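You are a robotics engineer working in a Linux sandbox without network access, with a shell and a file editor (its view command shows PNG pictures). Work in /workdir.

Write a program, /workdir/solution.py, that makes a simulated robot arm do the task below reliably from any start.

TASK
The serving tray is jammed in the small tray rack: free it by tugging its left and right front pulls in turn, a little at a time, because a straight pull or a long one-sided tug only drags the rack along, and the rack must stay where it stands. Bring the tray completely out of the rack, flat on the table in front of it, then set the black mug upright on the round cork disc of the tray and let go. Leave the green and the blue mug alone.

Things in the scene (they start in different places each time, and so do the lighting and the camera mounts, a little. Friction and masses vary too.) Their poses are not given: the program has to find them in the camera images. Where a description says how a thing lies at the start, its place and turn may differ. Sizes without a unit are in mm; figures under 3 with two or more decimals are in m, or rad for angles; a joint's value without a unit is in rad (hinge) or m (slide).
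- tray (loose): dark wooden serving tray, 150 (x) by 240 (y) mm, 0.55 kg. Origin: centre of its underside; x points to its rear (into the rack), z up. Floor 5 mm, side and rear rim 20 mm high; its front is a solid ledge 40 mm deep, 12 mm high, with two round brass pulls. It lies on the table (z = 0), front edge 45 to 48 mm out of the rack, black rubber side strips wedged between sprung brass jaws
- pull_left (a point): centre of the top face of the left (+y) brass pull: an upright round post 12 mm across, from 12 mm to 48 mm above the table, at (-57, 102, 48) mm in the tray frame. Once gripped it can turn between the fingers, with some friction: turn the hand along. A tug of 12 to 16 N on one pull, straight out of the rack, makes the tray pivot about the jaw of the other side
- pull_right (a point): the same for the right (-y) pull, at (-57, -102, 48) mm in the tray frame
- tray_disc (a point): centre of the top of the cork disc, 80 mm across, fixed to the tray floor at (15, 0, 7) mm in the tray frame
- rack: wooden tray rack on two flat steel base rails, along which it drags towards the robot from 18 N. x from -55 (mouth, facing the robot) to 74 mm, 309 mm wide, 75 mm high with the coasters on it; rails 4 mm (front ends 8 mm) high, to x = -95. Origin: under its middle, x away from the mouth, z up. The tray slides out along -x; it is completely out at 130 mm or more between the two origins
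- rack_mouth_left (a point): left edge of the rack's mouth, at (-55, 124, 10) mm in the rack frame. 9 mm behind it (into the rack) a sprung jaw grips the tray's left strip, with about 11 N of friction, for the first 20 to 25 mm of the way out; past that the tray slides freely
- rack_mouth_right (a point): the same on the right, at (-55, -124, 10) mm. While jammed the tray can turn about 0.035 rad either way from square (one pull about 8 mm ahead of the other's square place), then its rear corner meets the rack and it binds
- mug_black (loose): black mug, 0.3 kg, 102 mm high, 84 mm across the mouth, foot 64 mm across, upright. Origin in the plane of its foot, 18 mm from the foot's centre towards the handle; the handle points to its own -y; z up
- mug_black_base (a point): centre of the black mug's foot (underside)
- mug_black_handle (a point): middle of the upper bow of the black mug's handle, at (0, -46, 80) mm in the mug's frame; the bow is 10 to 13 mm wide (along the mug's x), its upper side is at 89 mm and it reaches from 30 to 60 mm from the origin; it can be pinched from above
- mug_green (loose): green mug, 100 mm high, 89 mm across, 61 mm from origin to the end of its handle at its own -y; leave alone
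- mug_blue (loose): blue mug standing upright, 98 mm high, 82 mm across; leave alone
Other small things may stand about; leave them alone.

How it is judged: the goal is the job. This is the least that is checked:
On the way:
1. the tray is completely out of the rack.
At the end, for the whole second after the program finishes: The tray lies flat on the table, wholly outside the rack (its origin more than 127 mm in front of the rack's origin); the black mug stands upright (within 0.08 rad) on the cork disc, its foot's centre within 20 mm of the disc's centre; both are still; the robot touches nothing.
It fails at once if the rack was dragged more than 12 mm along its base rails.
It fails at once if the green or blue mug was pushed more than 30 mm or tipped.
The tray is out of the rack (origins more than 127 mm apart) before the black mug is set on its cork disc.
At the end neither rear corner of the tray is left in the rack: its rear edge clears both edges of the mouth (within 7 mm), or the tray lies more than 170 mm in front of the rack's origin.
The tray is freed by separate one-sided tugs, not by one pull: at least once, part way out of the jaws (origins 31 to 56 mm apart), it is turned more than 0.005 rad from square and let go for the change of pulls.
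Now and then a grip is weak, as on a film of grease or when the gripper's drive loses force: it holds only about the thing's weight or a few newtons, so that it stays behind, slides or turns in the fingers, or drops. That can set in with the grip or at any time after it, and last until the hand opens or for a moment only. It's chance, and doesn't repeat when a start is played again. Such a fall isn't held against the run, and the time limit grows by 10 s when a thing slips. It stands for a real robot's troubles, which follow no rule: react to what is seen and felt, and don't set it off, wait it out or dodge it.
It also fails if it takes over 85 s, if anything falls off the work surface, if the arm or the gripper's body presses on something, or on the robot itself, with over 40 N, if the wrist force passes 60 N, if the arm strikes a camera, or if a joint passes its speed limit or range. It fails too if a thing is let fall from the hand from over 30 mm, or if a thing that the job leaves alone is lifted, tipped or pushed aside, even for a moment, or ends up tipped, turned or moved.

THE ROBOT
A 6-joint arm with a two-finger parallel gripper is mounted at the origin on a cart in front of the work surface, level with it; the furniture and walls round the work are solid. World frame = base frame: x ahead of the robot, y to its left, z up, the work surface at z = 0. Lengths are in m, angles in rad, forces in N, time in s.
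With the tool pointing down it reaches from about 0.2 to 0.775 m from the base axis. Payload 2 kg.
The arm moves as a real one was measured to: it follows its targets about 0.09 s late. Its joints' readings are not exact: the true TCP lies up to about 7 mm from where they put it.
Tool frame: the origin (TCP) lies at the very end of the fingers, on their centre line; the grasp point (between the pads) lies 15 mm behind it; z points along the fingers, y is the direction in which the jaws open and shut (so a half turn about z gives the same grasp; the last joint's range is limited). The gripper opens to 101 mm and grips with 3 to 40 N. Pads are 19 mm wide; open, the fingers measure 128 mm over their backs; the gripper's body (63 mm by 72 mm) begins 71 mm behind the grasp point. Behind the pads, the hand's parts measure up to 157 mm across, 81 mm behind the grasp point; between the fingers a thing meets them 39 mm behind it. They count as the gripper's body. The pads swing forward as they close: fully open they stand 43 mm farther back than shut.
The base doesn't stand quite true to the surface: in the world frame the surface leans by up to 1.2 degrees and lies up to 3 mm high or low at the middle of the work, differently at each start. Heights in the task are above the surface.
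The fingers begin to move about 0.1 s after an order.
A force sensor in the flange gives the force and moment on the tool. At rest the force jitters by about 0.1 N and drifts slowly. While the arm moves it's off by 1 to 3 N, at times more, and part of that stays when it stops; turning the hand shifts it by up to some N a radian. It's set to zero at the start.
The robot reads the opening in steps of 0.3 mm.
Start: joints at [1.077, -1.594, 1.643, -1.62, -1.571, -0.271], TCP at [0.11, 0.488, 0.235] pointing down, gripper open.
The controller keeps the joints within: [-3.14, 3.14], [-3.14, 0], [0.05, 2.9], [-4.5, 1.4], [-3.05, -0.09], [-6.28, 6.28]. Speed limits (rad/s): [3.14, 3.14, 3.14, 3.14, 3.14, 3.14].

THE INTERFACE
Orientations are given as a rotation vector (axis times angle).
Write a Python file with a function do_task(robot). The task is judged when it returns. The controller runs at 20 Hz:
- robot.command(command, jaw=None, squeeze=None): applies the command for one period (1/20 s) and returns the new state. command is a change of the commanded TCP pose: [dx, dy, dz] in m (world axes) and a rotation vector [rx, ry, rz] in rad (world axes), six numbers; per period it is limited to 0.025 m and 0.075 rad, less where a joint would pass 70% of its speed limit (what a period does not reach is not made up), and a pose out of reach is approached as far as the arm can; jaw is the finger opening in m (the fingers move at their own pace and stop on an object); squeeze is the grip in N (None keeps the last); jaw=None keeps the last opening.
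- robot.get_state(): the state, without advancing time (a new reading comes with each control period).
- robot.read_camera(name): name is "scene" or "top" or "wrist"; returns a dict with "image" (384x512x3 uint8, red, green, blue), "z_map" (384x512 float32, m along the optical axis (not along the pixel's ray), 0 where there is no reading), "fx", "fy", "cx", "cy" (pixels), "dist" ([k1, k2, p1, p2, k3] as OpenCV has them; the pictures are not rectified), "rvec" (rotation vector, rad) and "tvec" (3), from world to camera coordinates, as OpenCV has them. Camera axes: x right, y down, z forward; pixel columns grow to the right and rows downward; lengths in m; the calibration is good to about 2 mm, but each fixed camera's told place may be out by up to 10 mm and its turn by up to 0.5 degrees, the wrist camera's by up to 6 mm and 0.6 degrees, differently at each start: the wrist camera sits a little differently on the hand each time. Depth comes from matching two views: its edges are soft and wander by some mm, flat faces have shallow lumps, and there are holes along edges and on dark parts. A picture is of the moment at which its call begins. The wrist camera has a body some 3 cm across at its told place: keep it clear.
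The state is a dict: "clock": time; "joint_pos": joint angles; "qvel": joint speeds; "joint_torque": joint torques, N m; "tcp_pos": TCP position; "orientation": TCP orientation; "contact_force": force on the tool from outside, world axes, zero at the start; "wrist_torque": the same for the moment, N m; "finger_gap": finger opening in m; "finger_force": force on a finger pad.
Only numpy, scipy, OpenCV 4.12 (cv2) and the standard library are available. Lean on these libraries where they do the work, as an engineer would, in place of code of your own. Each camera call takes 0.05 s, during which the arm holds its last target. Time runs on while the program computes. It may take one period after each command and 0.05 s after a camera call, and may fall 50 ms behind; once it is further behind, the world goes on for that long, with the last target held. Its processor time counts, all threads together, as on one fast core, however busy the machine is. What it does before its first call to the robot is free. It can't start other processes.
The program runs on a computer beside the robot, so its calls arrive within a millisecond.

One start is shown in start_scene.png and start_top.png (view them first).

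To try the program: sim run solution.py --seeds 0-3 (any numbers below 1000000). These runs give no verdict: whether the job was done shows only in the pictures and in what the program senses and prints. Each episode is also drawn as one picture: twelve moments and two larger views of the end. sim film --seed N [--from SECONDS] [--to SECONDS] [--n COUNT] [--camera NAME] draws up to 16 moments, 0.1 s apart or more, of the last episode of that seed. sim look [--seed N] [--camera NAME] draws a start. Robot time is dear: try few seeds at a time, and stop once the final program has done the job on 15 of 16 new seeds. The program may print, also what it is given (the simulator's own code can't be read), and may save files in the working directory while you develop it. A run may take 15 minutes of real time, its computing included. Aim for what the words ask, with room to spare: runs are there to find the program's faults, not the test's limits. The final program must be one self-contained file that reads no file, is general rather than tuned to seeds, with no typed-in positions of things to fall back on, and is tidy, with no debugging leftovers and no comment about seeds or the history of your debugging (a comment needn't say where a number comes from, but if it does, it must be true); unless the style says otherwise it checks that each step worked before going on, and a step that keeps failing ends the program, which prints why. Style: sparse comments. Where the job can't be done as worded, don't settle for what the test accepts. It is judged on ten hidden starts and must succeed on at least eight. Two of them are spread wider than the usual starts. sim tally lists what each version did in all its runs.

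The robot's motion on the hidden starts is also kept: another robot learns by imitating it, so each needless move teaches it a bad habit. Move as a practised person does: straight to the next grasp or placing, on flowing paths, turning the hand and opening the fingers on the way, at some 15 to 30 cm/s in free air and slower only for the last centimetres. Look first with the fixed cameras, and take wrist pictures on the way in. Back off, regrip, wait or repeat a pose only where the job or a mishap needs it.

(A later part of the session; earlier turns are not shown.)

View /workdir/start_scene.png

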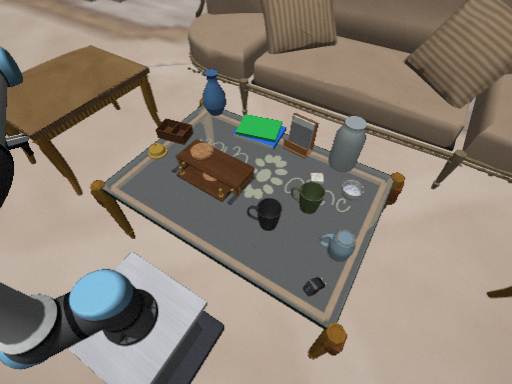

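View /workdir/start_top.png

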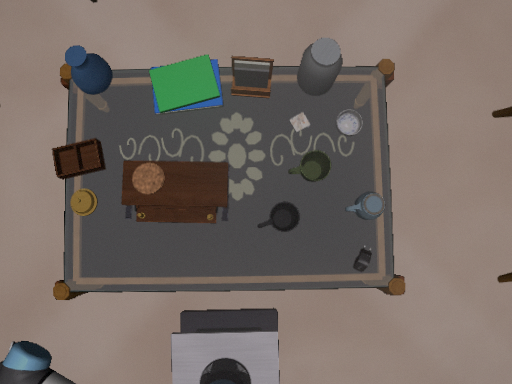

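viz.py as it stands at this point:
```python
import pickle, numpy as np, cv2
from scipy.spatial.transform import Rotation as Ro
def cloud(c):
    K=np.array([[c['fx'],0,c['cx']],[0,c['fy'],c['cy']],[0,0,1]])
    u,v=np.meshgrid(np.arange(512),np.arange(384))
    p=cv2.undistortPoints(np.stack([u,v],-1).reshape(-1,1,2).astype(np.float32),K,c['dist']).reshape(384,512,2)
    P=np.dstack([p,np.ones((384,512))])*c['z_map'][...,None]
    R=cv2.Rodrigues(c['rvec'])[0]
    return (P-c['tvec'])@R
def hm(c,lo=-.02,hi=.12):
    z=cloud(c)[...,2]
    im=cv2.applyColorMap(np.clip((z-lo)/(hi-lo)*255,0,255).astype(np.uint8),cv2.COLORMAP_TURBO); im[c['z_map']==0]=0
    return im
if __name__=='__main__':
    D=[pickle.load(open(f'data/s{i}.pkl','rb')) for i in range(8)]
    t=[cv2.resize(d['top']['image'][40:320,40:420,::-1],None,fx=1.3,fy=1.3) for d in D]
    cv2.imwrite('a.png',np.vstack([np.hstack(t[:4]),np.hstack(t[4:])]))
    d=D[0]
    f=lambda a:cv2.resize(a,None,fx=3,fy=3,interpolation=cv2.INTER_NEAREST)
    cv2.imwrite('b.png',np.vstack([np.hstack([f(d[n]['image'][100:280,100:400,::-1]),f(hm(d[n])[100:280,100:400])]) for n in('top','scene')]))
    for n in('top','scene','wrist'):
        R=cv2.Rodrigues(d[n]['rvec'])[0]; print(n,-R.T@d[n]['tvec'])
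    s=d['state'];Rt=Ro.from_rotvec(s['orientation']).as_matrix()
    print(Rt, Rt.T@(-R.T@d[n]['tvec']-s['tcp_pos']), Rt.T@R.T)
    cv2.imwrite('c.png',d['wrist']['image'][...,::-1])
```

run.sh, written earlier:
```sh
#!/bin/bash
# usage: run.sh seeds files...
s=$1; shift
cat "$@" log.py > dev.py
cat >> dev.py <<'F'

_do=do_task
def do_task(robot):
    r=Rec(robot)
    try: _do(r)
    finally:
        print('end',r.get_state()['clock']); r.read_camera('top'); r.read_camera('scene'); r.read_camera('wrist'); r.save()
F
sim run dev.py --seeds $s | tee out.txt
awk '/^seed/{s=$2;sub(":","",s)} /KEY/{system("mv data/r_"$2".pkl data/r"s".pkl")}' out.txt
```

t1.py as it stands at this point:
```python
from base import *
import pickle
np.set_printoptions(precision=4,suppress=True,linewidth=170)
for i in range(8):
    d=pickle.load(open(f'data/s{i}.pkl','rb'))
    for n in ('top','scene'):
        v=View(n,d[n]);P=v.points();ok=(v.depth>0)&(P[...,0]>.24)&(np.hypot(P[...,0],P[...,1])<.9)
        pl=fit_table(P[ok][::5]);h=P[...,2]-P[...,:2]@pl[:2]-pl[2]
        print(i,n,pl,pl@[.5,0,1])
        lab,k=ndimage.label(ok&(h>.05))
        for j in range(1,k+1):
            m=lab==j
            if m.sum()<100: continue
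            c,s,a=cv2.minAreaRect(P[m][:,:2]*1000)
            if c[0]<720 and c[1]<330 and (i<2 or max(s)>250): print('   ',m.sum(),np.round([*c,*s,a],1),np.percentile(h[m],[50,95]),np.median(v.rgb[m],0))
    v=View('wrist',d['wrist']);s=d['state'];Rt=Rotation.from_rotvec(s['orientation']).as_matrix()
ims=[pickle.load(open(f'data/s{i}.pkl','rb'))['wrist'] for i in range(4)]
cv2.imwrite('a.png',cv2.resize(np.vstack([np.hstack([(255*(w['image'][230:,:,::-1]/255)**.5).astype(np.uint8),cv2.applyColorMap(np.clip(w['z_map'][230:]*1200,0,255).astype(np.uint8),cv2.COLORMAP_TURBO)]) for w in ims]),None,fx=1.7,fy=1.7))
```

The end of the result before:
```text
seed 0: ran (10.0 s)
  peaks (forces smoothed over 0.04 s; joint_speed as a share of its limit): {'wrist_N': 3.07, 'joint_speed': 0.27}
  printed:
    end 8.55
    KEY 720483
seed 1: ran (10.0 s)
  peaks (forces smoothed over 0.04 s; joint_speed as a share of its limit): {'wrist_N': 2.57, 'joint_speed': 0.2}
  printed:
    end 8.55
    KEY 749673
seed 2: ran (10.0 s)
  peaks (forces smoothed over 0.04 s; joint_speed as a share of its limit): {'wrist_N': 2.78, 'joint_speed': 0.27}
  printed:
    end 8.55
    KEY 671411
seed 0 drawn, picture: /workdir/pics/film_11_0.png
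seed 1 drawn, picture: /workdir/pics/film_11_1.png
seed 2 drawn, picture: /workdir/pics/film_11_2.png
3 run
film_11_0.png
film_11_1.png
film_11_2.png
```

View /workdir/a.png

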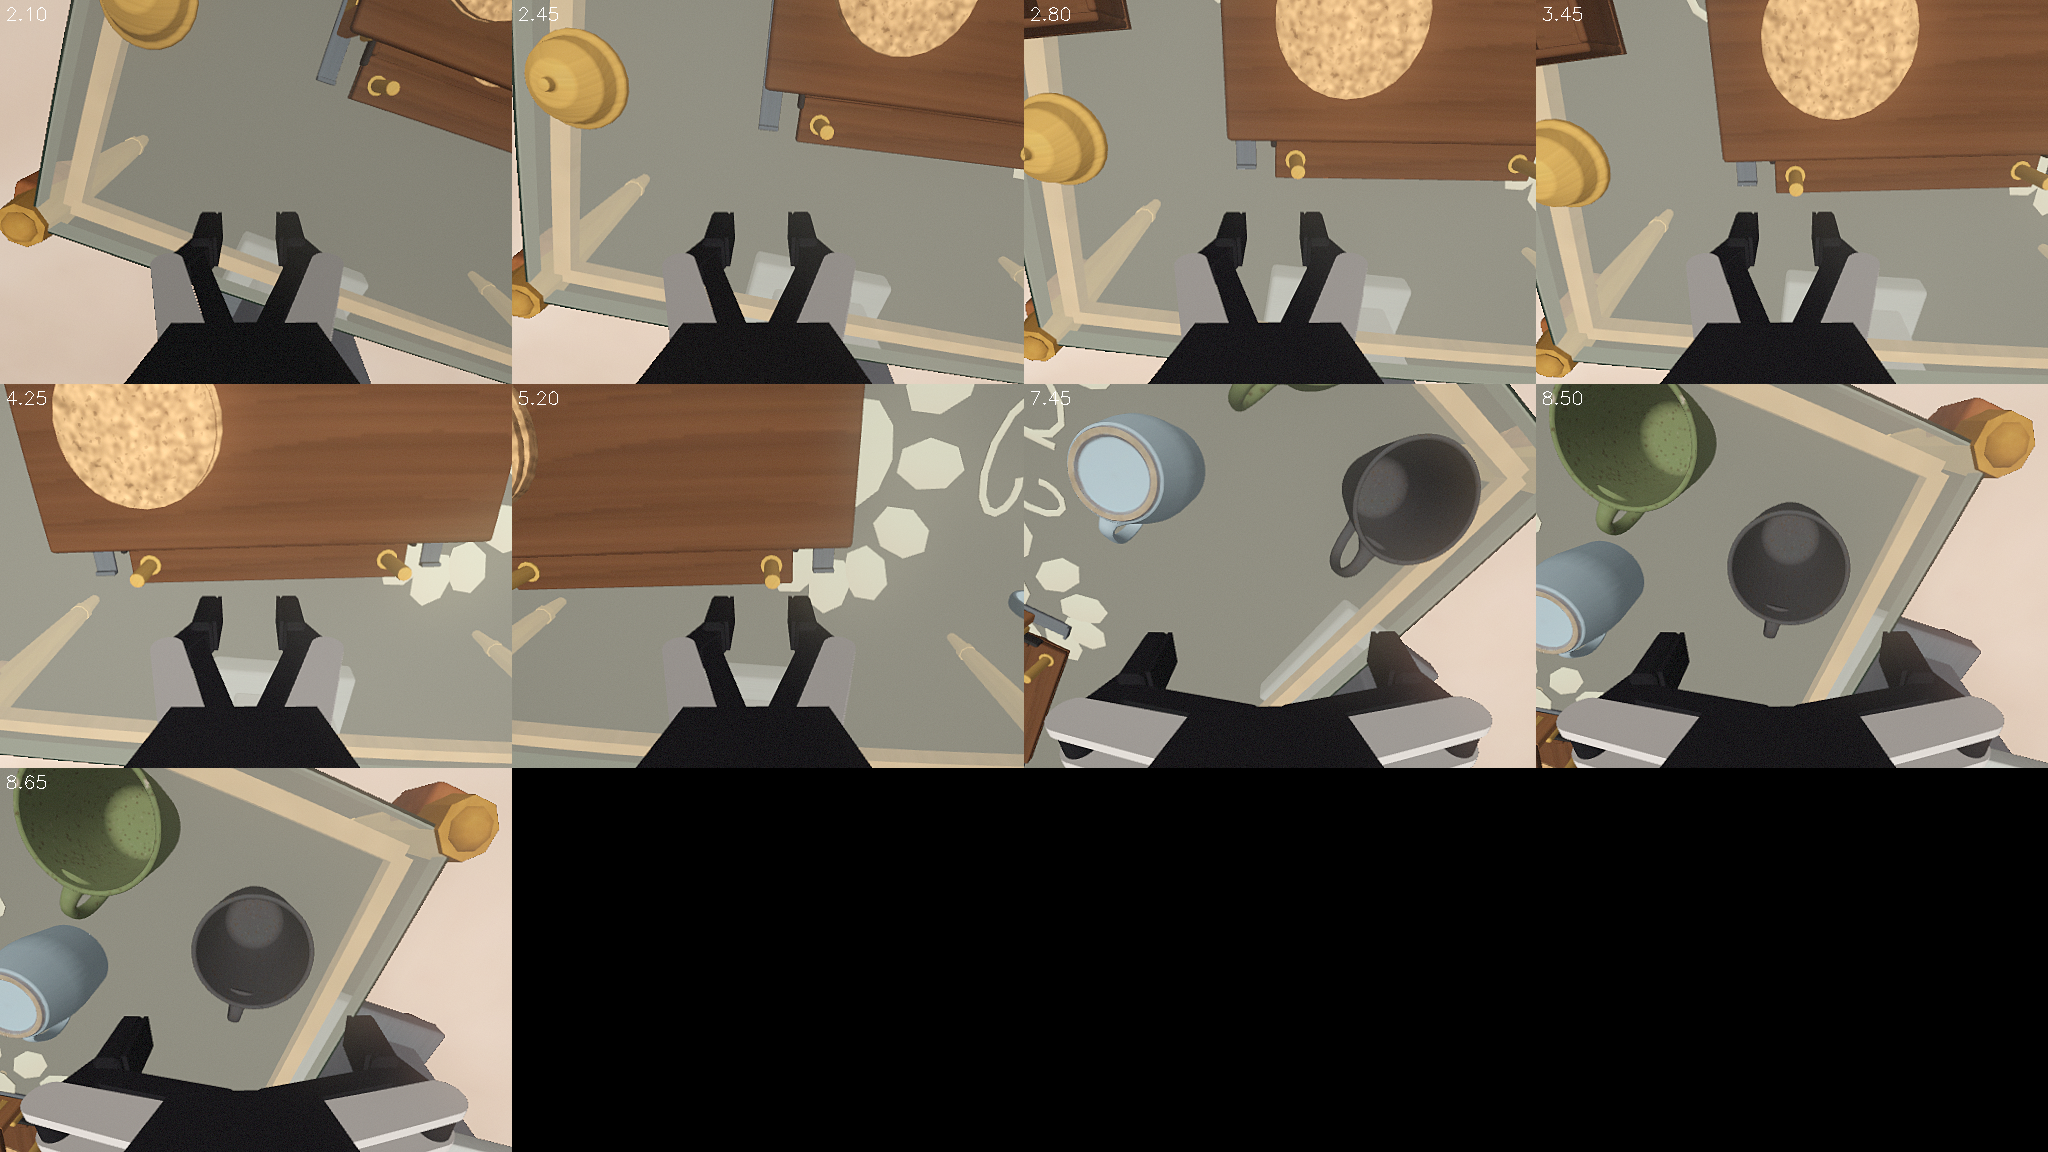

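```bash
cd /workdir; ls . data; cat > t3.py <<'E'
import pickle,cv2,numpy as np
from viz import hm
rows=[]
for i in range(3):
    log,pics=pickle.load(open(f'data/r{i}.pkl','rb'))
    w=[c for n,c,s in pics if n=='wrist']
    f=lambda a:cv2.resize(a,(450,450),interpolation=cv2.INTER_NEAREST)
    c=w[4];m=w[8]
    rows.append(np.hstack([f(c['image'][130:230,205:305,::-1]),f(hm(c,-.01,.08)[130:230,205:305]),f(m['image'][90:280,160:350,::-1]),f(hm(m)[90:280,160:350])]))
    print([round(l['finger_gap']*1000,1) for l in log[:25]])
cv2.imwrite('a.png',np.vstack(rows))
E
python3 t3.py
```

View /workdir/a.png

```text
.:
a.png
b.png
base.py
c.png
data
dev.py
e1.py
grab.py
log.py
out.txt
pics
run.sh
show.py
start_scene.png
start_top.png
t1.py
t2.py
viz.py

data:
r0.pkl
r1.pkl
r2.pkl
s0.pkl
s1.pkl
s2.pkl
s3.pkl
s4.pkl
s5.pkl
s6.pkl
s7.pkl
[100.7, 100.7, 98.2, 94.5, 90.0, 84.9, 78.7, 71.9, 64.2, 56.0, 47.3, 38.8, 34.2, 34.0, 34.0, 34.0, 34.0, 34.0, 34.0, 34.0, 34.0, 34.0, 34.0, 34.0, 34.0]
[100.7, 100.7, 98.2, 94.5, 90.0, 84.9, 78.7, 71.9, 64.2, 56.0, 47.3, 38.8, 34.2, 34.0, 34.0, 34.0, 34.0, 34.0, 34.0, 34.0, 34.0, 34.0, 34.0, 34.0, 34.0]
[100.7, 100.7, 98.2, 94.5, 90.0, 84.9, 78.7, 71.9, 64.2, 56.0, 47.3, 38.8, 34.2, 34.0, 34.0, 34.0, 34.0, 34.0, 34.0, 34.0, 34.0, 34.0, 34.0, 34.0, 34.0]
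```

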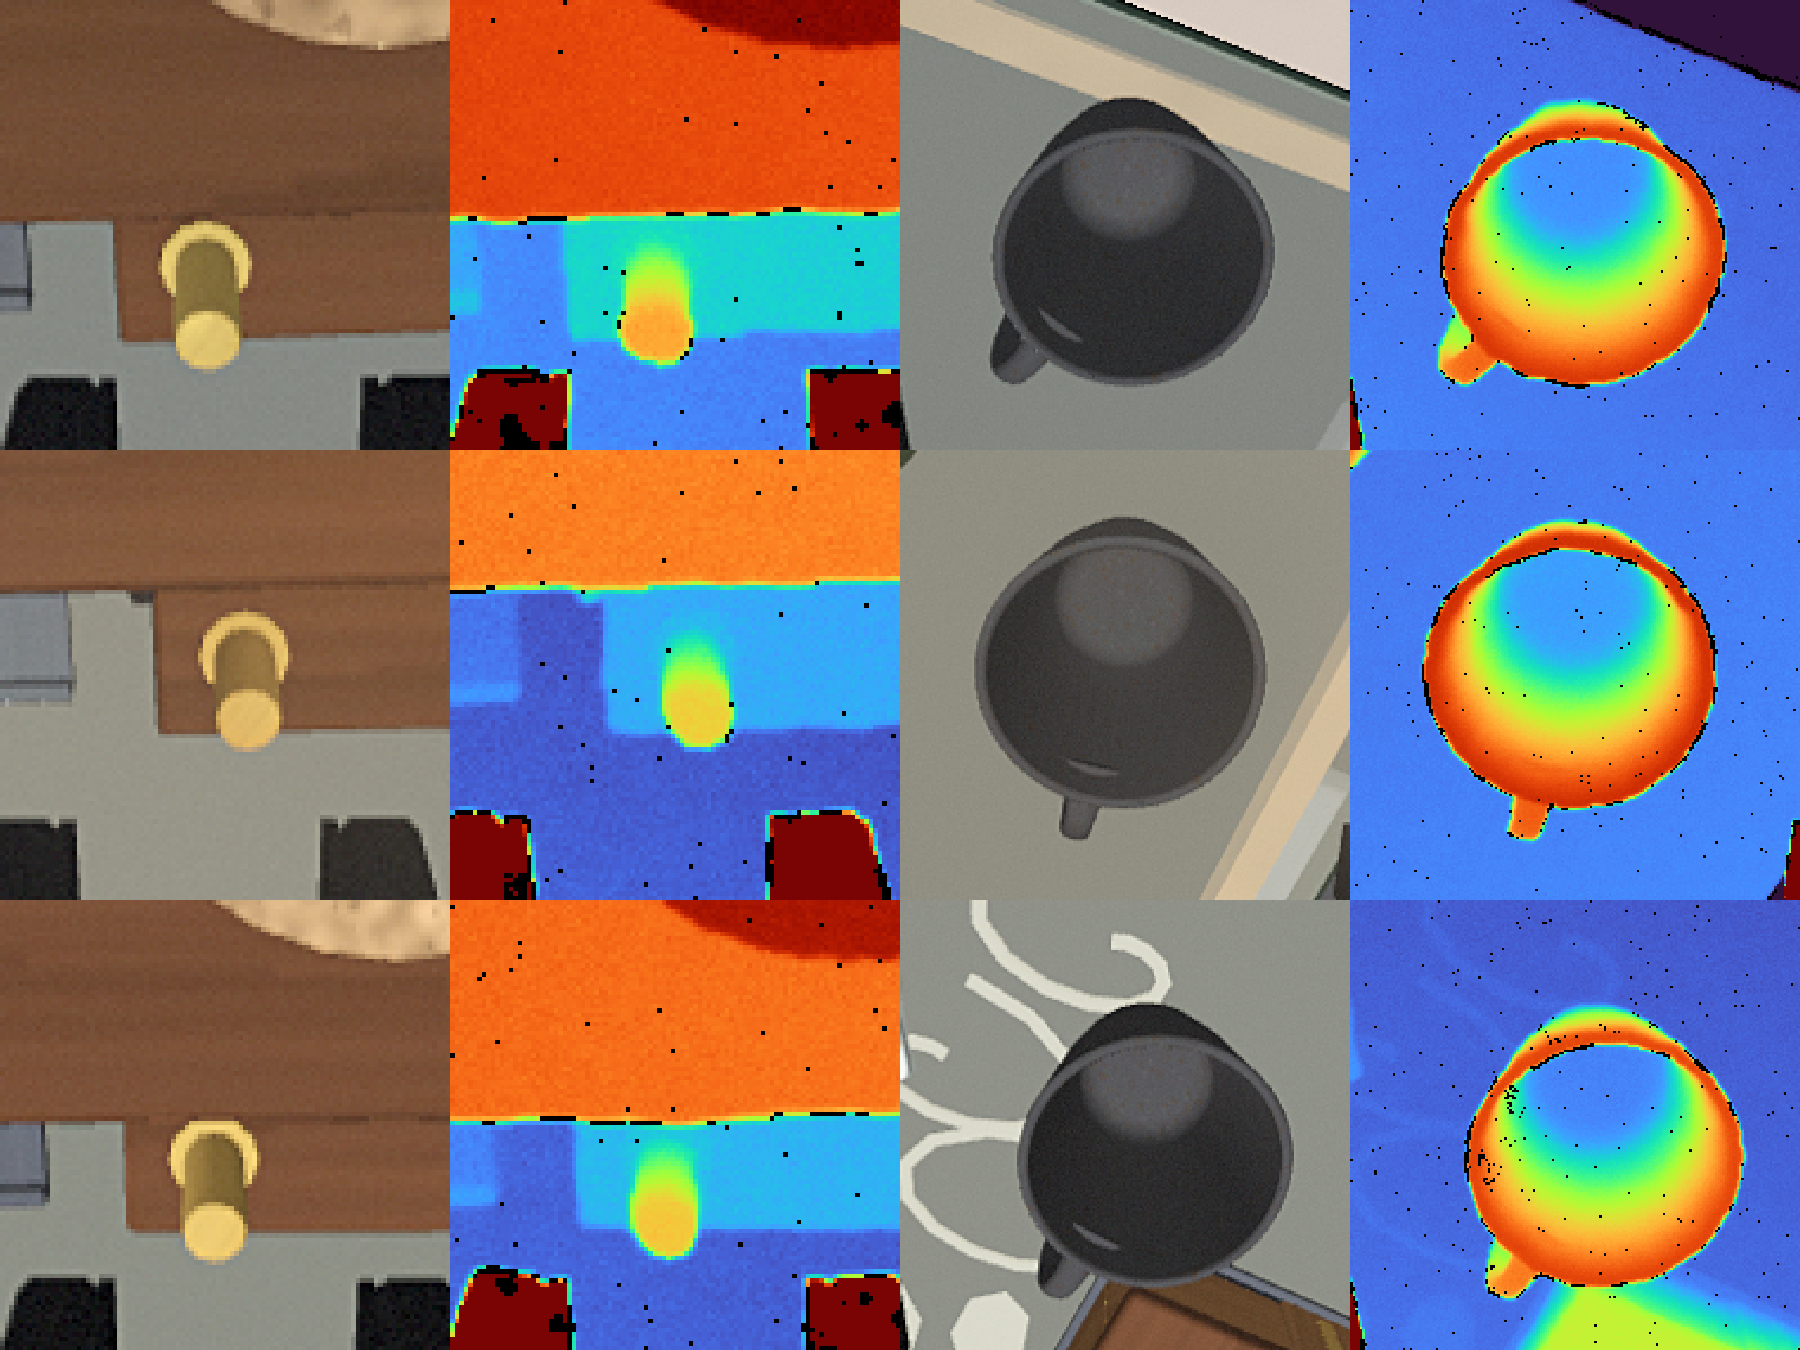

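```bash
cd /workdir; cat > see.py <<'E'
"""Walk the jammed tray out of its rack, then stand the black mug on the tray's cork disc."""
import cv2
import numpy as np
from scipy import ndimage
from scipy.optimize import least_squares
from scipy.spatial import cKDTree
from scipy.spatial.transform import Rotation

cv2.setNumThreads(1)

DT = 0.05
UP = np.array([0.0, 0.0, 1.0])
LEFT, RIGHT = 1, -1

RACK_SIZE = (0.129, 0.309)
RACK_TOP = 0.060
MOUTH_X, JAW_X, JAW_Y = -0.055, -0.046, 0.120
PULL_X, PULL_Y, PULL_TOP = -0.057, 0.102, 0.048
DISC_X, DISC_TOP = 0.015, 0.007
START_OUT = 0.0265
MUG_HEIGHT, MUG_RADIUS, HANDLE_REACH = 0.102, 0.042, 0.078


class Failure(Exception):
    pass


def wrap(angle):
    return (angle + np.pi) % (2 * np.pi) - np.pi


def heading(v):
    return np.arctan2(v[1], v[0])


def turned(v, yaw):
    return Rotation.from_rotvec(yaw * UP).apply(v)


class Frame:
    """A place on the table and a turn about the vertical."""

    def __init__(self, origin, yaw):
        self.origin, self.yaw = np.asarray(origin, float), yaw

    def world(self, x, y, z=0.0):
        return self.origin + turned([x, y, z], self.yaw)

    def local(self, points):
        return turned(points - self.origin, -self.yaw)


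# ---------------------------------------------------------------- seeing

class View:
    """One picture, with a world point for each pixel."""
    _rays = {}

    def __init__(self, name, shot, shift=0.0):
        self.rgb, depth = shot["image"], shot["z_map"]
        if name not in self._rays:
            K = np.array([[shot["fx"], 0, shot["cx"]], [0, shot["fy"], shot["cy"]], [0, 0, 1]])
            pixels = np.dstack(np.indices(depth.shape)[::-1]).astype(np.float32)
            xy = cv2.undistortPoints(pixels.reshape(-1, 1, 2), K, np.asarray(shot["dist"], float))
            self._rays[name] = np.dstack([xy.reshape(pixels.shape), np.ones_like(depth)])
        R = Rotation.from_rotvec(shot["rvec"]).as_matrix().T
        self.eye = shift - R @ shot["tvec"]
        self.rays = cv2.transform(self._rays[name], R)
        self.points = self.rays * depth[..., None] + self.eye.astype(np.float32)
        self.z = self.points[..., 2]
        self.valid = depth > 0

    def near(self, centre, radius):
        dx, dy = self.points[..., 0] - float(centre[0]), self.points[..., 1] - float(centre[1])
        return self.valid & (dx * dx + dy * dy < radius ** 2)


def fit_table(points):
    """Plane z = a x + b y + c through the points near z = 0."""
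    points = points[np.abs(points[:, 2]) < 0.035]
    if len(points) < 200:
        raise Failure("the table is not in view")
    A = np.c_[points[:, :2], np.ones(len(points))]
    plane = np.array([0, 0, np.median(points[:, 2])])
    for band in (0.02, 0.01, 0.006, 0.004, 0.003):
        keep = np.abs(points[:, 2] - A @ plane) < band
        plane = np.linalg.lstsq(A[keep], points[keep, 2], rcond=None)[0]
    return plane


def fit_circle(xy, centre):
    def misfit(c):
        return np.hypot(*(xy - c[:2]).T) - c[2]
    fit = least_squares(misfit, [*centre[:2], MUG_RADIUS - 0.002], loss="cauchy", f_scale=0.002, max_nfev=30)
    return fit.x[:2], fit.x[2]


class Survey:
    """What stands on the table, from a fixed camera. Heights are above the table."""

    def __init__(self, view):
        ahead = view.near((0, 0), 1.05) & (view.points[..., 0] > 0.22)
        self.plane = fit_table(view.points[ahead][::9])
        self.points = view.points.copy()
        self.points[..., 2] -= self.points[..., :2] @ self.plane[:2] + self.plane[2]
        self.standing = ahead & (self.points[..., 2] > 0.018) & (self.points[..., 2] < 0.4)
        self.rgb = view.rgb

    def rack(self):
        top = self.standing & (np.abs(self.points[..., 2] - RACK_TOP - 0.005) < 0.018)
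        labels, _ = ndimage.label(ndimage.binary_opening(ndimage.binary_closing(top), np.ones((5, 5))))
        best, least = None, 0.04
        for label in np.flatnonzero(np.bincount(labels.ravel()) > 600)[1:]:
            centre, size, angle = cv2.minAreaRect(self.points[top & (labels == label)][:, :2].copy())
            misfit = np.abs(np.sort(size) - RACK_SIZE).sum()
            if misfit < least:
                yaw = np.radians(angle + (90 if size[0] > size[1] else 0))
                yaw = wrap(2 * yaw) / 2
                middle = Frame([*centre, 0], yaw)
                best, least = Frame(middle.world(-RACK_SIZE[0] / 2 - MOUTH_X, 0), yaw), misfit
        return best

    def black_mug(self):
        """The darkest, greyest ring at rim height; its frame's x points to the handle."""
        p, rgb = self.points[self.standing], self.rgb[self.standing]
        cell = 0.004
        xs, ys = np.arange(0.2, 0.9, cell), np.arange(-0.85, 0.85, cell)

        def occupied(low, high):
            q = p[(p[:, 2] > low) & (p[:, 2] < high)]
            return (np.histogram2d(q[:, 0], q[:, 1], (xs, ys))[0] > 0).astype(np.float32)

        r = np.hypot(*np.mgrid[-15:16, -15:16]) * cell
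        ring, outside = np.abs(r - 0.038) < 0.005, (r > 0.05) & (r < 0.06)
        score = cv2.filter2D(occupied(0.068, 0.115), -1, ring / ring.sum() - outside / outside.sum())
        best, least = None, 1.0
        table = np.median(self.rgb[np.abs(self.points[..., 2]) < 0.004][::9])
        for i, j in np.argwhere((score == ndimage.maximum_filter(score, 15)) & (score > 0.12)):
            centre = np.array([xs[i], ys[j]]) + cell / 2
            reach = np.hypot(*(p[:, :2] - centre).T)
            wall = (reach < 0.048) & (p[:, 2] > 0.05)
            if not 0.08 < np.percentile(p[wall, 2], 95) < 0.118:
                continue
            colour = np.median(rgb[wall], axis=0)
            unlike = 0.6 * colour.mean() / table + 2.5 * np.ptp(colour) / (colour.max() + 5)
            if unlike < least:
                dark = rgb.max(axis=1) < 1.5 * colour.max() + 8
                bow = p[dark & (reach > 0.052) & (reach < HANDLE_REACH) & (p[:, 2] > 0.04), :2] - centre
                if len(bow) >= 3:
                    best, least = Frame([*centre, 0], main_heading(bow)), unlike
        return best


def main_heading(offsets):
    """The direction in which most of the offsets point."""
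    angles = np.arctan2(offsets[:, 1], offsets[:, 0])[::1 + len(offsets) // 150]
    apart = wrap(angles[None, :] - angles[:, None])
    close = np.abs(apart) < 0.25
    i = close.sum(axis=1).argmax()
    return angles[i] + apart[i, close[i]].mean()


def camera_offset(view, state):
    """How far the wrist camera's points are out, in tool axes, judged by the open fingers."""
    p = view.points[view.near(state["tcp_pos"], 0.08)]
    p = Rotation.from_rotvec(state["orientation"]).inv().apply(p - state["tcp_pos"])
    p = p[(np.abs(p[:, 0]) < 0.022) & (p[:, 2] > -0.068) & (p[:, 2] < -0.03)]
    tips = []
    for side in (LEFT, RIGHT):
        finger = p[side * p[:, 1] > 0.035]
        if len(finger) < 100:
            raise Failure("the wrist camera does not see the fingers")
        front = np.percentile(finger[:, 0], 80)
        face = finger[np.abs(finger[:, 0] - front) < 0.0015]
        pad = finger[np.abs(finger[:, 0] - front + 0.008) < 0.005]
        inner = side * np.percentile(side * pad[:, 1], 30)
        tips.append([front, inner, np.percentile(face[:, 2], 98)])
    return np.clip([0.0095, 0.0, -0.048] - np.mean(tips, axis=0), -0.008, 0.008)


def find_pull(view, guess, within=0.025):
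    """Centre of the top of the brass post near guess, or None."""
    around = view.near(guess, within) & (np.abs(view.z - guess[2]) < 0.02)
    rows, cols = np.nonzero(around)
    r, g, b = view.rgb[rows, cols].astype(float).T
    brass = (g > 0.74 * r) & (b < 0.75 * g) & (g > 60)
    rows, cols = rows[brass], cols[brass]
    if len(rows) < 40:
        return None
    bright = g[brass] > 0.88 * np.percentile(g[brass], 90)
    z = view.z[rows, cols]
    top = bright & (np.abs(z - np.percentile(z[bright], 70)) < 0.0015)
    if top.sum() < 20:
        return None
    height, colour = np.median(z[top]), np.median(view.rgb[rows[top], cols[top]], axis=0)
    centre = np.median(view.points[rows[top], cols[top]], axis=0)
    row, col = int(np.median(rows[top])), int(np.median(cols[top]))
    if not (9 < row < view.z.shape[0] - 9 and 9 < col < view.z.shape[1] - 9):
        return None
    # The outline is sharper in colour than in depth.
    window = np.s_[max(row - 18, 0):row + 19, max(col - 18, 0):col + 19]
    alike = np.abs(view.rgb[window] - colour).max(axis=2) < 0.14 * colour.max()
    rays = view.rays[window][alike]
    face = view.eye + rays * ((height - view.eye[2]) / rays[:, 2:])
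    for _ in range(3):
        disc = face[np.linalg.norm(face - centre, axis=1) < 0.0075]
        if len(disc) < 20:
            return None
        centre = disc.mean(axis=0)
    return centre


def find_mouth(view, rack, top):
    """The rack's frame, corrected by the front edge of its top board at height top, or None."""
    p = rack.local(view.points[view.near(rack.origin, 0.18) & (np.abs(view.z - top) < 0.006)])
    p = p[(np.abs(p[:, 0] - MOUTH_X) < 0.03) & (np.abs(p[:, 1]) < 0.135)]
    strips = ((p[:, 1] + 0.135) / 0.005).astype(int)
    full = np.flatnonzero(np.bincount(strips) > 30)
    if len(full) < 20:
        return None
    edge = np.c_[ndimage.minimum(p[:, 0], strips, full), ndimage.mean(p[:, 1], strips, full)]
    vx, vy, x, y = cv2.fitLine((1000 * edge).astype(np.float32), cv2.DIST_HUBER, 0, 0.01, 0.001).ravel()
    mouth = Frame(rack.world((x - y * vx / vy) / 1000, 0), rack.yaw - np.arctan(vx / vy))
    return Frame(mouth.world(-MOUTH_X, 0), mouth.yaw)


def find_mug(view, guess):
    """The upright mug near the frame guess, by its rim: a frame at its foot, x to the handle; or None."""
    p = view.points[view.near(guess.origin, 0.11)]
    p = p[np.abs(p[:, 2] - guess.origin[2] - 0.09) < 0.03]
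    wall = p[np.hypot(*(p - guess.origin)[:, :2].T) < 0.065]
    if len(wall) < 200:
        return None
    centre, _ = fit_circle(wall[::1 + len(wall) // 400, :2], guess.origin)
    wall = p[np.abs(np.hypot(*(p[:, :2] - centre).T) - 0.04) < 0.007]
    if len(wall) < 200:
        return None
    top = np.percentile(wall[:, 2], 94)
    rim = wall[wall[:, 2] > top - 0.004]
    centre, radius = fit_circle(rim[::1 + len(rim) // 400, :2], centre)
    sectors = np.unique(np.floor(heading((rim[:, :2] - centre).T) * 6 / np.pi))
    if abs(radius - 0.04) > 0.004 or len(sectors) < 8:
        return None
    reach = np.hypot(*(p[:, :2] - centre).T)
    bow = p[(reach > 0.05) & (reach < 0.07) & (np.abs(p[:, 2] - top + 0.015) < 0.006), :2] - centre
    bow = bow[np.abs(wrap(heading(bow.T) - guess.yaw)) < 0.6]
    return Frame([*centre, top - MUG_HEIGHT], main_heading(bow) if len(bow) > 15 else guess.yaw)

E
cat > t4.py <<'E'
from see import *
import pickle,time
np.set_printoptions(precision=1,suppress=True,linewidth=170)
for i in range(8):
    d=pickle.load(open(f'data/s{i}.pkl','rb'))
    print(i,camera_offset(View('wrist',d['wrist']),d['state'])*1000)
    for n in('top','top2','scene'):
        t=time.process_time();s=Survey(View(n[:3],d[n]));r=s.rack();m=s.black_mug()
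        print('   ',n,r and (r.origin*1000,round(r.yaw,4)),m and (m.origin*1000,round(m.yaw,2)),round(time.process_time()-t,3))
for i in range(3):
    log,pics=pickle.load(open(f'data/r{i}.pkl','rb'))
    off=camera_offset(View('wrist',pics[0][1]),pics[0][2]);s=Survey(View('top',pics[1][1]));r=s.rack();m=s.black_mug()
    print(i,off*1000,r.yaw)
    for k,(n,c,st) in enumerate(pics[2:10]):
        t=time.process_time()
        v=View(n,c,Rotation.from_rotvec(st['orientation']).apply(off))
        if k<6:
            P=[find_pull(v,r.world(PULL_X-START_OUT,sd*PULL_Y,PULL_TOP)) for sd in(1,-1)]
            g=[p for p in P if p is not None]
            f=g and find_mouth(v,r,g[0][2]+.012)
            print('  ',[None if p is None else p*1000 for p in P],len(g)==2 and (round(heading(P[0]-P[1])-np.pi/2,4),round(np.linalg.norm(P[0]-P[1]),4)),f and (f.origin*1000,round(f.yaw,4),f.local(np.array(g))[:,0]*1000),round(time.process_time()-t,3))
        else:
            f=find_mug(v,m);print('  mug',f and (f.origin*1000,f.yaw),fit_table(v.points[v.valid][::9])@[*f.origin[:2],1],time.process_time()-t)
E
python3 t4.py | sed 's/np.float..//g;s/array//g'
```

```text
0 [ 2.2 -1.5  0.9]
    top (([662.5, -31.4,   0. ]), (-0.1464)) (([ 566., -524.,    0.]), (2.49)) 0.079
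    top2 (([662.7, -31. ,   0. ]), (-0.1345)) (([ 534., -388.,    0.]), (-1.92)) 0.059
    scene (([655.6, -31.5,   0. ]), (-0.1444)) (([ 594., -420.,    0.]), (-2.03)) 0.08
1 [1.4 4.3 0.4]
    top (([653.1, 129.1,   0. ]), (0.1166)) (([ 414., -368.,    0.]), (1.69)) 0.059
    top2 (([653.8, 130.2,   0. ]), (0.1173)) (([ 458., -428.,    0.]), (-0.32)) 0.061
    scene (([667.5, 122.8,   0. ]), (0.1276)) (([ 458., -316.,    0.]), (-1.51)) 0.053
2 [ 3.6 -0.5 -1.1]
    top (([585.1, -33.7,   0. ]), (-0.1147)) (([ 662., -268.,    0.]), (1.39)) 0.063
    top2 (([586.4, -33.6,   0. ]), (-0.1083)) (([ 662., -268.,    0.]), (1.38)) 0.058
    scene (([578.3, -21.2,   0. ]), (-0.1144)) (([ 650., -260.,    0.]), (-0.12)) 0.05
3 [-1.5  0.1  1.3]
    top (([685.1,  38.2,   0. ]), (0.0366)) (([ 342., -292.,    0.]), (0.24)) 0.053
    top2 (([686.,  40.,   0.]), (0.0292)) (([ 394., -244.,    0.]), (1.54)) 0.05
    scene (([686.,  52.,   0.]), (0.0463)) (([ 394., -232.,    0.]), (1.53)) 0.042
4 [-1.6  0.2 -4.6]
    top (([687.1,  87.5,   0. ]), (-0.112)) (([ 582., -304.,    0.]), (1.6)) 0.063
    top2 (([687.9,  88.2,   0. ]), (-0.1152)) (([ 626., -360.,    0.]), (2.78)) 0.054
    scene (([687.9,  87.7,   0. ]), (-0.103)) (([ 582., -308.,    0.]), (1.47)) 0.052
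5 [-4.6 -1.2 -4.1]
    top (([571.8, 114.1,   0. ]), (-0.0678)) (([ 370., -284.,    0.]), (1.43)) 0.051
    top2 (([571.5, 112.2,   0. ]), (-0.0603)) (([ 322., -336.,    0.]), (0.28)) 0.058
    scene (([569.3, 117.1,   0. ]), (-0.0469)) (([ 374., -284.,    0.]), (1.48)) 0.048
6 [-1.3 -1.5  3.7]
    top (([689.3, -31.6,   0. ]), (-0.0354)) (([ 530., -256.,    0.]), (1.92)) 0.052
    top2 (([689.2, -32.2,   0. ]), (-0.0352)) (([ 530., -256.,    0.]), (1.91)) 0.049
    scene (([696.9, -17.2,   0. ]), (-0.0209)) (([ 478., -196.,    0.]), (-1.24)) 0.05
7 [-0.8  2.   0.8]
    top (([684.6, 120. ,   0. ]), (-0.0739)) (([ 282., -368.,    0.]), (0.94)) 0.059
    top2 (([687.2, 119.8,   0. ]), (-0.0787)) (([ 286., -368.,    0.]), (-0.06)) 0.054
    scene (([684.7, 121.5,   0. ]), (-0.0809)) (([ 390., -272.,    0.]), (-1.8)) 0.046
0 [ 2.3 -1.5  1.7] -0.150473262121384
   [([587.4,  89.3,  48.5]), None] False None 0.013
   [([587. ,  88.2,  50. ]), None] False (([656.5, -28. ,   0. ]), (-0.1113), ([-82.])) 0.02
   [([586.9,  87.7,  50.6]), None] False (([656.5, -27.8,   0. ]), (-0.1073), ([-81.6])) 0.011
   [([586.8,  87.4,  51. ]), ([ 564.8, -115.2,   45.9])] ((-0.1082), (0.2038)) (([656.5, -27.8,   0. ]), (-0.1075), ([-81.6, -81.8])) 0.014
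   [([585.8,  87.4,  52.4]), ([ 563.7, -115.3,   47. ])] ((-0.1086), (0.2039)) (([655.4, -27.5,   0. ]), (-0.1062), ([-81.4, -81.9])) 0.022
   [None, ([ 562.7, -115.2,   48.9])] False (([651.8, -27. ,   0. ]), (-0.1063), ([-79.2])) 0.018
  mug (([ 546.9, -453.8,   -4.4]), (1.2196177036040976)) -0.004392784233336431 0.04802581700000008
  mug (([ 546.1, -455.2,   -3.5]), (1.21360132723494)) -0.0031894430283535198 0.054799956000000094
1 [1.4 4.3 0.3] 0.11004348071775549
   [([561.9, 214.5,  44.8]), None] False (([657.2, 132. ,   0. ]), (0.1495), ([-82.])) 0.012
   [([561.7, 213.6,  45.5]), None] False (([657.5, 132.1,   0. ]), (0.1503), ([-82.5])) 0.014
   [([561.6, 212.9,  45.8]), None] False (([657., 132.,   0.]), (0.1497), ([-82.3])) 0.012
   [([561.5, 212.8,  46. ]), None] False (([657. , 131.9,   0. ]), (0.1472), ([-82.6])) 0.014
   [([560.4, 212.4,  47. ]), ([589.9,  11. ,  44.7])] ((0.1451), (0.2036)) (([655.9, 131.9,   0. ]), (0.1493), ([-82.4, -83.2])) 0.015
   [None, ([588.6,  10.5,  45.9])] False (([653.5, 131.6,   0. ]), (0.1498), ([-82.2])) 0.031
  mug (([ 426. , -376.5,   -0.4]), (1.6858205283828414)) -8.038068500510961e-06 0.05644094099999997
  mug (([ 424.8, -377.2,    0.8]), (1.6781373324900781)) 0.0012865656369082882 0.053432834000000096
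2 [ 3.7 -0.5 -0.6] -0.11054874895557099
   [([508.2,  80.9,  48.4]), None] False (([577.3, -31. ,   0. ]), (-0.095), ([-79.4])) 0.012
   [([507.9,  80.5,  48.4]), None] False (([577., -31.,   0.]), (-0.0958), ([-79.5])) 0.016
   [([507.6,  80.5,  48.5]), None] False (([576.8, -30.9,   0. ]), (-0.0949), ([-79.5])) 0.014
   [([507. ,  80.7,  48.6]), ([ 484.3, -121.8,   45.3])] ((-0.1118), (0.2039)) (([576.9, -31.1,   0. ]), (-0.0979), ([-80.5, -83.3])) 0.014
   [([506.5,  79.7,  48.8]), ([ 483.8, -122.5,   45.5])] ((-0.1118), (0.2035)) (([576.2, -30.7,   0. ]), (-0.093), ([-79.6, -83.5])) 0.021
   [None, ([ 483.2, -121.8,   45.6])] False (([573.9, -30.4,   0. ]), (-0.0915), ([-82.])) 0.034
  mug (([ 655.7, -263.3,   -4.5]), (1.3835512300140038)) -0.004055554911673928 0.05358886000000007
  mug (([ 656. , -264.3,   -4.5]), (1.3898505496089943)) -0.0036702760479670454 0.054995155000000295
```

```bash
cd /workdir; python3 - <<'E'
s=open('see.py').read()
a=s.index("        for i, j in np.argwhere((score"); b=s.index("            colour = np.median(rgb[wall]")
s=s[:a]+'''        for i, j in np.argwhere((score == ndimage.maximum_filter(score, 29)) & (score > 0.12)):
            centre = np.array([xs[i], ys[j]]) + cell / 2
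            reach = np.hypot(*(p[:, :2] - centre).T)
            wall = (reach < 0.048) & (p[:, 2] > 0.05)
            if coverage(p[wall, :2] - centre) < 0.7 or not 0.078 < np.percentile(p[wall, 2], 95) < 0.122:
                continue
'''+s[b:]
s=s.replace('''def main_heading(''','''def coverage(offsets):
    """The share of a full circle in which the offsets point."""
    return len(np.unique(np.floor(heading(offsets.T) * 8 / np.pi))) / 16


def main_heading(''')
s=s.replace('''    sectors = np.unique(np.floor(heading((rim[:, :2] - centre).T) * 6 / np.pi))
''','').replace("len(sectors) < 8","coverage(rim[:, :2] - centre) < 0.6")
a=s.index("def find_mouth"); b=s.index("    strips = ")
s=s[:a]+'''def find_mouth(view, rack, top):
    """The rack's frame, corrected by the front edge of its top board at about height top, or None."""
    p = rack.local(view.points[view.near(rack.origin, 0.18) & (np.abs(view.z - top) < 0.014)]) - top * UP
    p = p[(np.abs(p[:, 0] - MOUTH_X - 0.01) < 0.04) & (np.abs(p[:, 1]) < 0.135)]
    if len(p) < 2000:
        return None
    plane = fit_plane(p[::8])
    eye = rack.local(view.eye) - top * UP
    p[:, 2] -= p[:, :2] @ plane[:2] + plane[2]
    p = p[np.abs(p[:, 2]) < 0.007]
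    # Soft edge points have slid down their rays: put them back on the board.
    p[:, 0] += np.maximum(0, (p[:, 0] - eye[0]) * p[:, 2] / eye[2])
'''+s[b:]
s=s.replace("fit_table","fit_plane")
open('see.py','w').write(s)
E
sed -i s/fit_table/fit_plane/ t4.py; python3 t4.py | sed 's/np.float..//g;s/array//g'
cat > arm.py <<'E'

# ---------------------------------------------------------------- moving

class Arm:
    """Moves the downward-pointing hand by overlapping smooth strokes in (x, y, z, yaw)."""

    def __init__(self, robot):
        self.robot = robot
        self.state = robot.get_state()
        tool_x = Rotation.from_rotvec(self.state["orientation"]).apply([1, 0, 0])
        self.target = np.r_[self.state["tcp_pos"], heading(tool_x)]
        self.steps = np.zeros((0, 4))
        self.jaw = self.squeeze = None
        self.camera_offset = camera_offset(View("wrist", robot.read_camera("wrist")), self.state)

    @property
    def goal(self):
        return self.target + self.steps.sum(axis=0)

    @property
    def position(self):
        return self.state["tcp_pos"]

    @property
    def force(self):
        return self.state["contact_force"]

    @property
    def gap(self):
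        return self.state["finger_gap"]

    def follow(self, path, seconds, after=0.0):
        """Add a stroke; path maps progress (a column, 0 to 1) to displacement."""
        first, count = round(after / DT), max(1, round(seconds / DT))
        progress = (1 - np.cos(np.linspace(0, np.pi, count + 1)))[:, None] / 2
        self.steps = np.pad(self.steps, ((0, max(0, first + count - len(self.steps))), (0, 0)))
        self.steps[first:first + count] += np.diff(path(progress), axis=0)

    def shift(self, by, seconds, after=0.0, turn=0.0):
        self.follow(lambda s: s * np.r_[by, turn], seconds, after)

    def head_for(self, place, seconds, after=0.0, yaw=None):
        goal = self.goal
        self.shift(place - goal[:3], seconds, after, 0.0 if yaw is None else yaw - goal[3])

    def time_to(self, place, yaw):
        goal = self.goal
        return max(0.25 + np.linalg.norm(place - goal[:3]) / 0.23, abs(yaw - goal[3]) / 0.8, 0.4)

    def stop(self):
        self.steps = self.steps[:0]

    def tick(self, nudge=(0.0, 0.0, 0.0), turn=0.0):
        step = self.steps[:1].sum(axis=0) + np.r_[nudge, turn]
        self.steps = self.steps[1:]
        self.target = self.target + step
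        self.state = self.robot.command(np.r_[step[:3], 0, 0, step[3]], jaw=self.jaw, squeeze=self.squeeze)

    def run(self, leave=0.0):
        """Carry out the strokes, but for their last seconds."""
        while len(self.steps) > round(leave / DT):
            self.tick()

    def run_for(self, seconds):
        for _ in range(round(seconds / DT)):
            self.tick()

    def look(self):
        shift = Rotation.from_rotvec(self.state["orientation"]).apply(self.camera_offset)
        return View("wrist", self.robot.read_camera("wrist"), shift)

E
cat > e2.py <<'E'
np.set_printoptions(precision=1,suppress=True,linewidth=200)
def do_task(robot):
    arm=Arm(robot); sv=Survey(View('top',robot.read_camera('top'))); rack=sv.rack()
    pulls={s:rack.world(PULL_X-START_OUT,s*PULL_Y,PULL_TOP) for s in(1,-1)}; out={1:START_OUT,-1:START_OUT}
    def look(side):
        nonlocal rack
        v=arm.look(); pulls[side]=find_pull(v,pulls[side]); r=find_mouth(v,rack,pulls[side][2]+.012)
        rack=r or rack
        out[side]=PULL_X-rack.local(pulls[side])[0]
        o=find_pull(v,pulls[-side])
        if o is not None: pulls[-side]=o; out[-side]=PULL_X-rack.local(o)[0]
        print('look',arm.state['clock'],side,pulls[side]*1000,np.array([out[1],out[-1]])*1000,o is not None,r is not None,rack.origin*1000,round(rack.yaw,4))
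    side=1; arm.jaw=.032; arm.squeeze=40; free=False
    for k in range(9):
        hover=pulls[side]+(.035 if k==0 else .015)*UP
        if k: arm.shift(.043*UP,.45)
        arm.head_for(hover,arm.time_to(hover,rack.yaw),.3 if k else 0,rack.yaw); arm.run(.1)
        look(side)
        arm.head_for(np.r_[pulls[side][:2],arm.goal[2]],.3,yaw=rack.yaw); arm.head_for(pulls[side]-.028*UP,.6); arm.run()
        arm.jaw=0; arm.run_for(.15); f0=arm.force; m0=arm.state['wrist_torque']
        def pr():
            print('   ',turned(arm.target[:3]-p0,-rack.yaw)*1000,turned(arm.position-p0,-rack.yaw)*1000,turned(arm.force-f0,-rack.yaw),round((arm.state['wrist_torque']-m0)[2],2),round(arm.gap*1000,1),round(arm.state['finger_force'],1))
        p0=arm.target[:3]
        for i in range(7): arm.tick(); pr()
        d=(out[-side]-out[side]+.0055)*222/204
        if free:
            arm.shift([0,0,0],.6,turn=side*(out[-side]-out[side])/.204); arm.shift(turned([out[side]-.148,0,0],rack.yaw),2.2)
        else: arm.shift(turned([-d,side*d/.222*(PULL_X-out[side]-JAW_X),0],rack.yaw),.8,turn=side*d/.222)
        print('tug',d)
        for i in range(len(arm.steps)+3): 
            arm.tick()
            if i%2: pr()
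        pulls[side]=pulls[side]+arm.target[:3]-p0
        if free: pulls[-side]=pulls[-side]+arm.target[:3]-p0
        arm.jaw=.032; arm.run_for(.25); look(side)
        if free: break
        free=out[side]>.052
        side=-side
    arm.shift(.09*UP,.7); arm.run(); look(side)
E
./run.sh 2 see.py arm.py e2.py
```

```text
0 [ 2.2 -1.5  0.9]
    top (([662.5, -31.4,   0. ]), (-0.1464)) (([ 546., -456.,    0.]), (1.21)) 0.09
    top2 (([662.7, -31. ,   0. ]), (-0.1345)) (([ 546., -456.,    0.]), (1.2)) 0.053
    scene (([655.6, -31.5,   0. ]), (-0.1444)) (([ 534., -460.,    0.]), (1.15)) 0.069
1 [1.4 4.3 0.4]
    top (([653.1, 129.1,   0. ]), (0.1166)) (([ 414., -368.,    0.]), (1.69)) 0.055
    top2 (([653.8, 130.2,   0. ]), (0.1173)) (([ 414., -368.,    0.]), (1.67)) 0.058
    scene (([667.5, 122.8,   0. ]), (0.1276)) (([ 426., -380.,    0.]), (1.68)) 0.05
2 [ 3.6 -0.5 -1.1]
    top (([585.1, -33.7,   0. ]), (-0.1147)) (([ 662., -268.,    0.]), (1.39)) 0.053
    top2 (([586.4, -33.6,   0. ]), (-0.1083)) (([ 662., -268.,    0.]), (1.38)) 0.054
    scene (([578.3, -21.2,   0. ]), (-0.1144)) (([ 650., -260.,    0.]), (-0.12)) 0.05
3 [-1.5  0.1  1.3]
    top (([685.1,  38.2,   0. ]), (0.0366)) (([ 394., -244.,    0.]), (1.53)) 0.054
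    top2 (([686.,  40.,   0.]), (0.0292)) (([ 394., -244.,    0.]), (1.54)) 0.055
    scene (([686.,  52.,   0.]), (0.0463)) (([ 394., -232.,    0.]), (1.53)) 0.047
4 [-1.6  0.2 -4.6]
    top (([687.1,  87.5,   0. ]), (-0.112)) (([ 582., -304.,    0.]), (1.6)) 0.062
    top2 (([687.9,  88.2,   0. ]), (-0.1152)) (([ 582., -304.,    0.]), (1.58)) 0.055
    scene (([687.9,  87.7,   0. ]), (-0.103)) (([ 582., -308.,    0.]), (1.47)) 0.052
5 [-4.6 -1.2 -4.1]
    top (([571.8, 114.1,   0. ]), (-0.0678)) (([ 370., -284.,    0.]), (1.43)) 0.053
    top2 (([571.5, 112.2,   0. ]), (-0.0603)) (([ 374., -284.,    0.]), (1.49)) 0.056
    scene (([569.3, 117.1,   0. ]), (-0.0469)) (([ 374., -284.,    0.]), (1.48)) 0.047
6 [-1.3 -1.5  3.7]
    top (([689.3, -31.6,   0. ]), (-0.0354)) (([ 530., -256.,    0.]), (1.92)) 0.058
    top2 (([689.2, -32.2,   0. ]), (-0.0352)) (([ 530., -256.,    0.]), (1.91)) 0.053
    scene (([696.9, -17.2,   0. ]), (-0.0209)) (([ 534., -244.,    0.]), (1.86)) 0.051
7 [-0.8  2.   0.8]
    top (([684.6, 120. ,   0. ]), (-0.0739)) (([ 350., -336.,    0.]), (1.37)) 0.056
    top2 (([687.2, 119.8,   0. ]), (-0.0787)) (([ 350., -336.,    0.]), (1.37)) 0.06
    scene (([684.7, 121.5,   0. ]), (-0.0809)) (([ 342., -328.,    0.]), (1.33)) 0.048
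0 [ 2.3 -1.5  1.7] -0.150473262121384
   [([587.4,  89.3,  48.5]), None] False None 0.016
   [([587. ,  88.2,  50. ]), None] False (([656.1, -28.2,   0. ]), (-0.1162), ([-82.1])) 0.014
   [([586.9,  87.7,  50.6]), None] False (([656.5, -28.3,   0. ]), (-0.117), ([-82.6])) 0.018
   [([586.8,  87.4,  51. ]), ([ 564.8, -115.2,   45.9])] ((-0.1082), (0.2038)) (([656.8, -28.5,   0. ]), (-0.1197), ([-83.3, -81. ])) 0.021
   [([585.8,  87.4,  52.4]), ([ 563.7, -115.3,   47. ])] ((-0.1086), (0.2039)) (([655.8, -28.2,   0. ]), (-0.1164), ([-83. , -81.4])) 0.028
   [None, ([ 562.7, -115.2,   48.9])] False (([654.7, -27.8,   0. ]), (-0.1131), ([-81.6])) 0.05
  mug (([ 546.9, -453.8,   -4.4]), (1.2196177036040976)) -0.004392784233336431 0.06466982300000002
  mug (([ 546.1, -455.2,   -3.5]), (1.21360132723494)) -0.0031894430283535198 0.05644889500000039
1 [1.4 4.3 0.3] 0.11004348071775549
   [([561.9, 214.5,  44.8]), None] False (([657.2, 132. ,   0. ]), (0.1496), ([-82.])) 0.015
   [([561.7, 213.6,  45.5]), None] False (([657.4, 132. ,   0. ]), (0.1484), ([-82.6])) 0.016
   [([561.6, 212.9,  45.8]), None] False (([657.4, 131.9,   0. ]), (0.1467), ([-83.])) 0.019
   [([561.5, 212.8,  46. ]), None] False (([657.7, 131.7,   0. ]), (0.1431), ([-83.7])) 0.022
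   [([560.4, 212.4,  47. ]), ([589.9,  11. ,  44.7])] ((0.1451), (0.2036)) (([656.6, 131.7,   0. ]), (0.1454), ([-83.5, -83.6])) 0.024
   [None, ([588.6,  10.5,  45.9])] False (([655.3, 131.8,   0. ]), (0.1483), ([-83.9])) 0.039
  mug (([ 426. , -376.5,   -0.4]), (1.6858205283828414)) -8.038068500510961e-06 0.056478584000000165
  mug (([ 424.8, -377.2,    0.8]), (1.6781373324900781)) 0.0012865656369082882 0.061553391999999985
2 [ 3.7 -0.5 -0.6] -0.11054874895557099
   [([508.2,  80.9,  48.4]), None] False (([577.2, -31. ,   0. ]), (-0.0952), ([-79.3])) 0.015
   [([507.9,  80.5,  48.4]), None] False (([577. , -31.2,   0. ]), (-0.0991), ([-79.9])) 0.02
   [([507.6,  80.5,  48.5]), None] False (([577.6, -31.4,   0. ]), (-0.1012), ([-80.9])) 0.024
   [([507. ,  80.7,  48.6]), ([ 484.3, -121.8,   45.3])] ((-0.1118), (0.2039)) (([577.8, -31.7,   0. ]), (-0.1065), ([-82.3, -83.4])) 0.022
   [([506.5,  79.7,  48.8]), ([ 483.8, -122.5,   45.5])] ((-0.1118), (0.2035)) (([577.4, -31.3,   0. ]), (-0.1003), ([-81.7, -84. ])) 0.031
   [None, ([ 483.2, -121.8,   45.6])] False (([576.7, -30.8,   0. ]), (-0.0938), ([-84.6])) 0.047
  mug (([ 655.7, -263.3,   -4.5]), (1.3835512300140038)) -0.004055554911673928 0.05719596799999982
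  mug (([ 656. , -264.3,   -4.5]), (1.3898505496089943)) -0.0036702760479670454 0.06626068000000007
seed 2: stopped at 8.35 s: the force at the wrist passed 60 N (8.35 s)
  peaks (forces smoothed over 0.04 s; joint_speed as a share of its limit): {'wrist_N': 61.38, 'joint_speed': 0.29}
  printed:
    look 2.85 1 [507.2  80.5  48.3] [24.5 26.5] False True [577.4 -31.5   0. ] -0.105
        [0. 0. 0.] [-0.  0. -0.] [-0.1  0.1  0.3] -0.0 20.7 0.0
        [0. 0. 0.] [-0.  0. -0.] [-0.3  0.1  0.5] -0.0 14.1 0.0
        [0. 0. 0.] [0.1 0.1 0.2] [-5.7  0.2 11.3] -0.0 9.9 34.3
        [0. 0. 0.] [0.1 0.1 0.3] [-3.8  0.7  7.9] -0.01 9.9 33.8
        [0. 0. 0.] [0.1 0.1 0.3] [-3.7  0.5  7.6] -0.01 9.9 33.8
        [0. 0. 0.] [0.1 0.2 0.3] [-3.7  0.7  7.8] -0.01 9.9 33.8
        [0. 0. 0.] [0.  0.1 0.3] [-3.7  0.7  7.8] -0.01 9.9 33.8
    tug 0.008130707994504865
        [-0.3 -0.   0. ] [0.  0.1 0.3] [-2.3  0.6  6.6] -0.02 9.9 33.9
        [-1.2 -0.2  0. ] [-0.1  0.   0.4] [2.6 1.1 1.8] -0.03 9.9 34.3
        [-2.5 -0.4  0. ] [-0.4 -0.1  0.4] [12.9  1.4 -6.4] -0.02 9.6 34.9
        [-4.1 -0.7  0. ] [-1.6 -0.3  0.4] [12.1  1.7 -4.7] -0.01 9.6 34.9
        [-5.6 -0.9  0. ] [-3.1 -0.6  0.5] [11.1  2.5 -4.8] -0.02 9.6 34.9
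        [-6.9 -1.1  0. ] [-4.6 -0.8  0.5] [12.1  1.4 -4.8] -0.01 9.6 34.9
        [-7.8 -1.3  0. ] [-5.8 -1.   0.5] [12.5  0.6 -4.8] -0.01 9.6 34.9
        [-8.1 -1.3  0. ] [-6.5 -1.1  0.6] [13.   1.3 -5.4] -0.01 9.6 34.9
        [-8.1 -1.3  0. ] [-6.7 -1.2  0.6] [13.   1.3 -5.4] -0.01 9.6 35.0
    look 5.2 1 [500.6  79.8  48.9] [ 7.7 26.5] False True [578.  -19.1   0. ] 0.1229
    look 6.6 -1 [ 482.7 -123.8   45.7] [ 7.7 27.8] False True [576.1 -31.    0. ] -0.0887
        [0. 0. 0.] [-0.  0. -0.] [ 0.1 -0.  -0.1] -0.01 20.7 0.0
        [0. 0. 0.] [-0.  0. -0.] [-0.1 -0.2  0.2] -0.0 14.1 0.2
        [0. 0. 0.] [0.1 0.2 0.2] [-6.  3. 13.] -0.01 9.9 34.3
        [0. 0. 0.] [0.1 0.3 0.3] [-4.   2.5  9.4] -0.01 9.9 33.7
        [0. 0. 0.] [0.1 0.3 0.3] [-3.9  2.2  9.1] -0.01 9.9 33.7
        [0. 0. 0.] [0.1 0.3 0.3] [-3.7  2.6  9. ] -0.02 9.9 33.7
        [0. 0. 0.] [0.1 0.3 0.3] [-3.9  2.4  8.9] -0.02 9.9 33.7
    tug -0.01588956632444174
        [ 0.6 -0.1  0. ] [0.1 0.3 0.3] [-6.1  3.1 11.2] -0.05 9.9 33.7
        [ 2.3 -0.4  0. ] [0.5 0.3 0.3] [-16.6   5.   21.7] -0.1 9.9 35.0
        [ 4.9 -0.9  0. ] [ 1.7 -0.1  0.2] [-21.2   5.8  24.9] -0.11 9.9 35.4
        [ 7.9 -1.4  0. ] [ 4.2 -0.6  0.2] [-22.4   4.6  25.1] -0.14 9.9 35.4
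        [11.  -1.9  0. ] [ 7.1 -1.1  0.2] [-24.    5.8  26.1] -0.14 9.9 35.6
seed 2 drawn, picture: /workdir/pics/film_12_2.png
1 run
```

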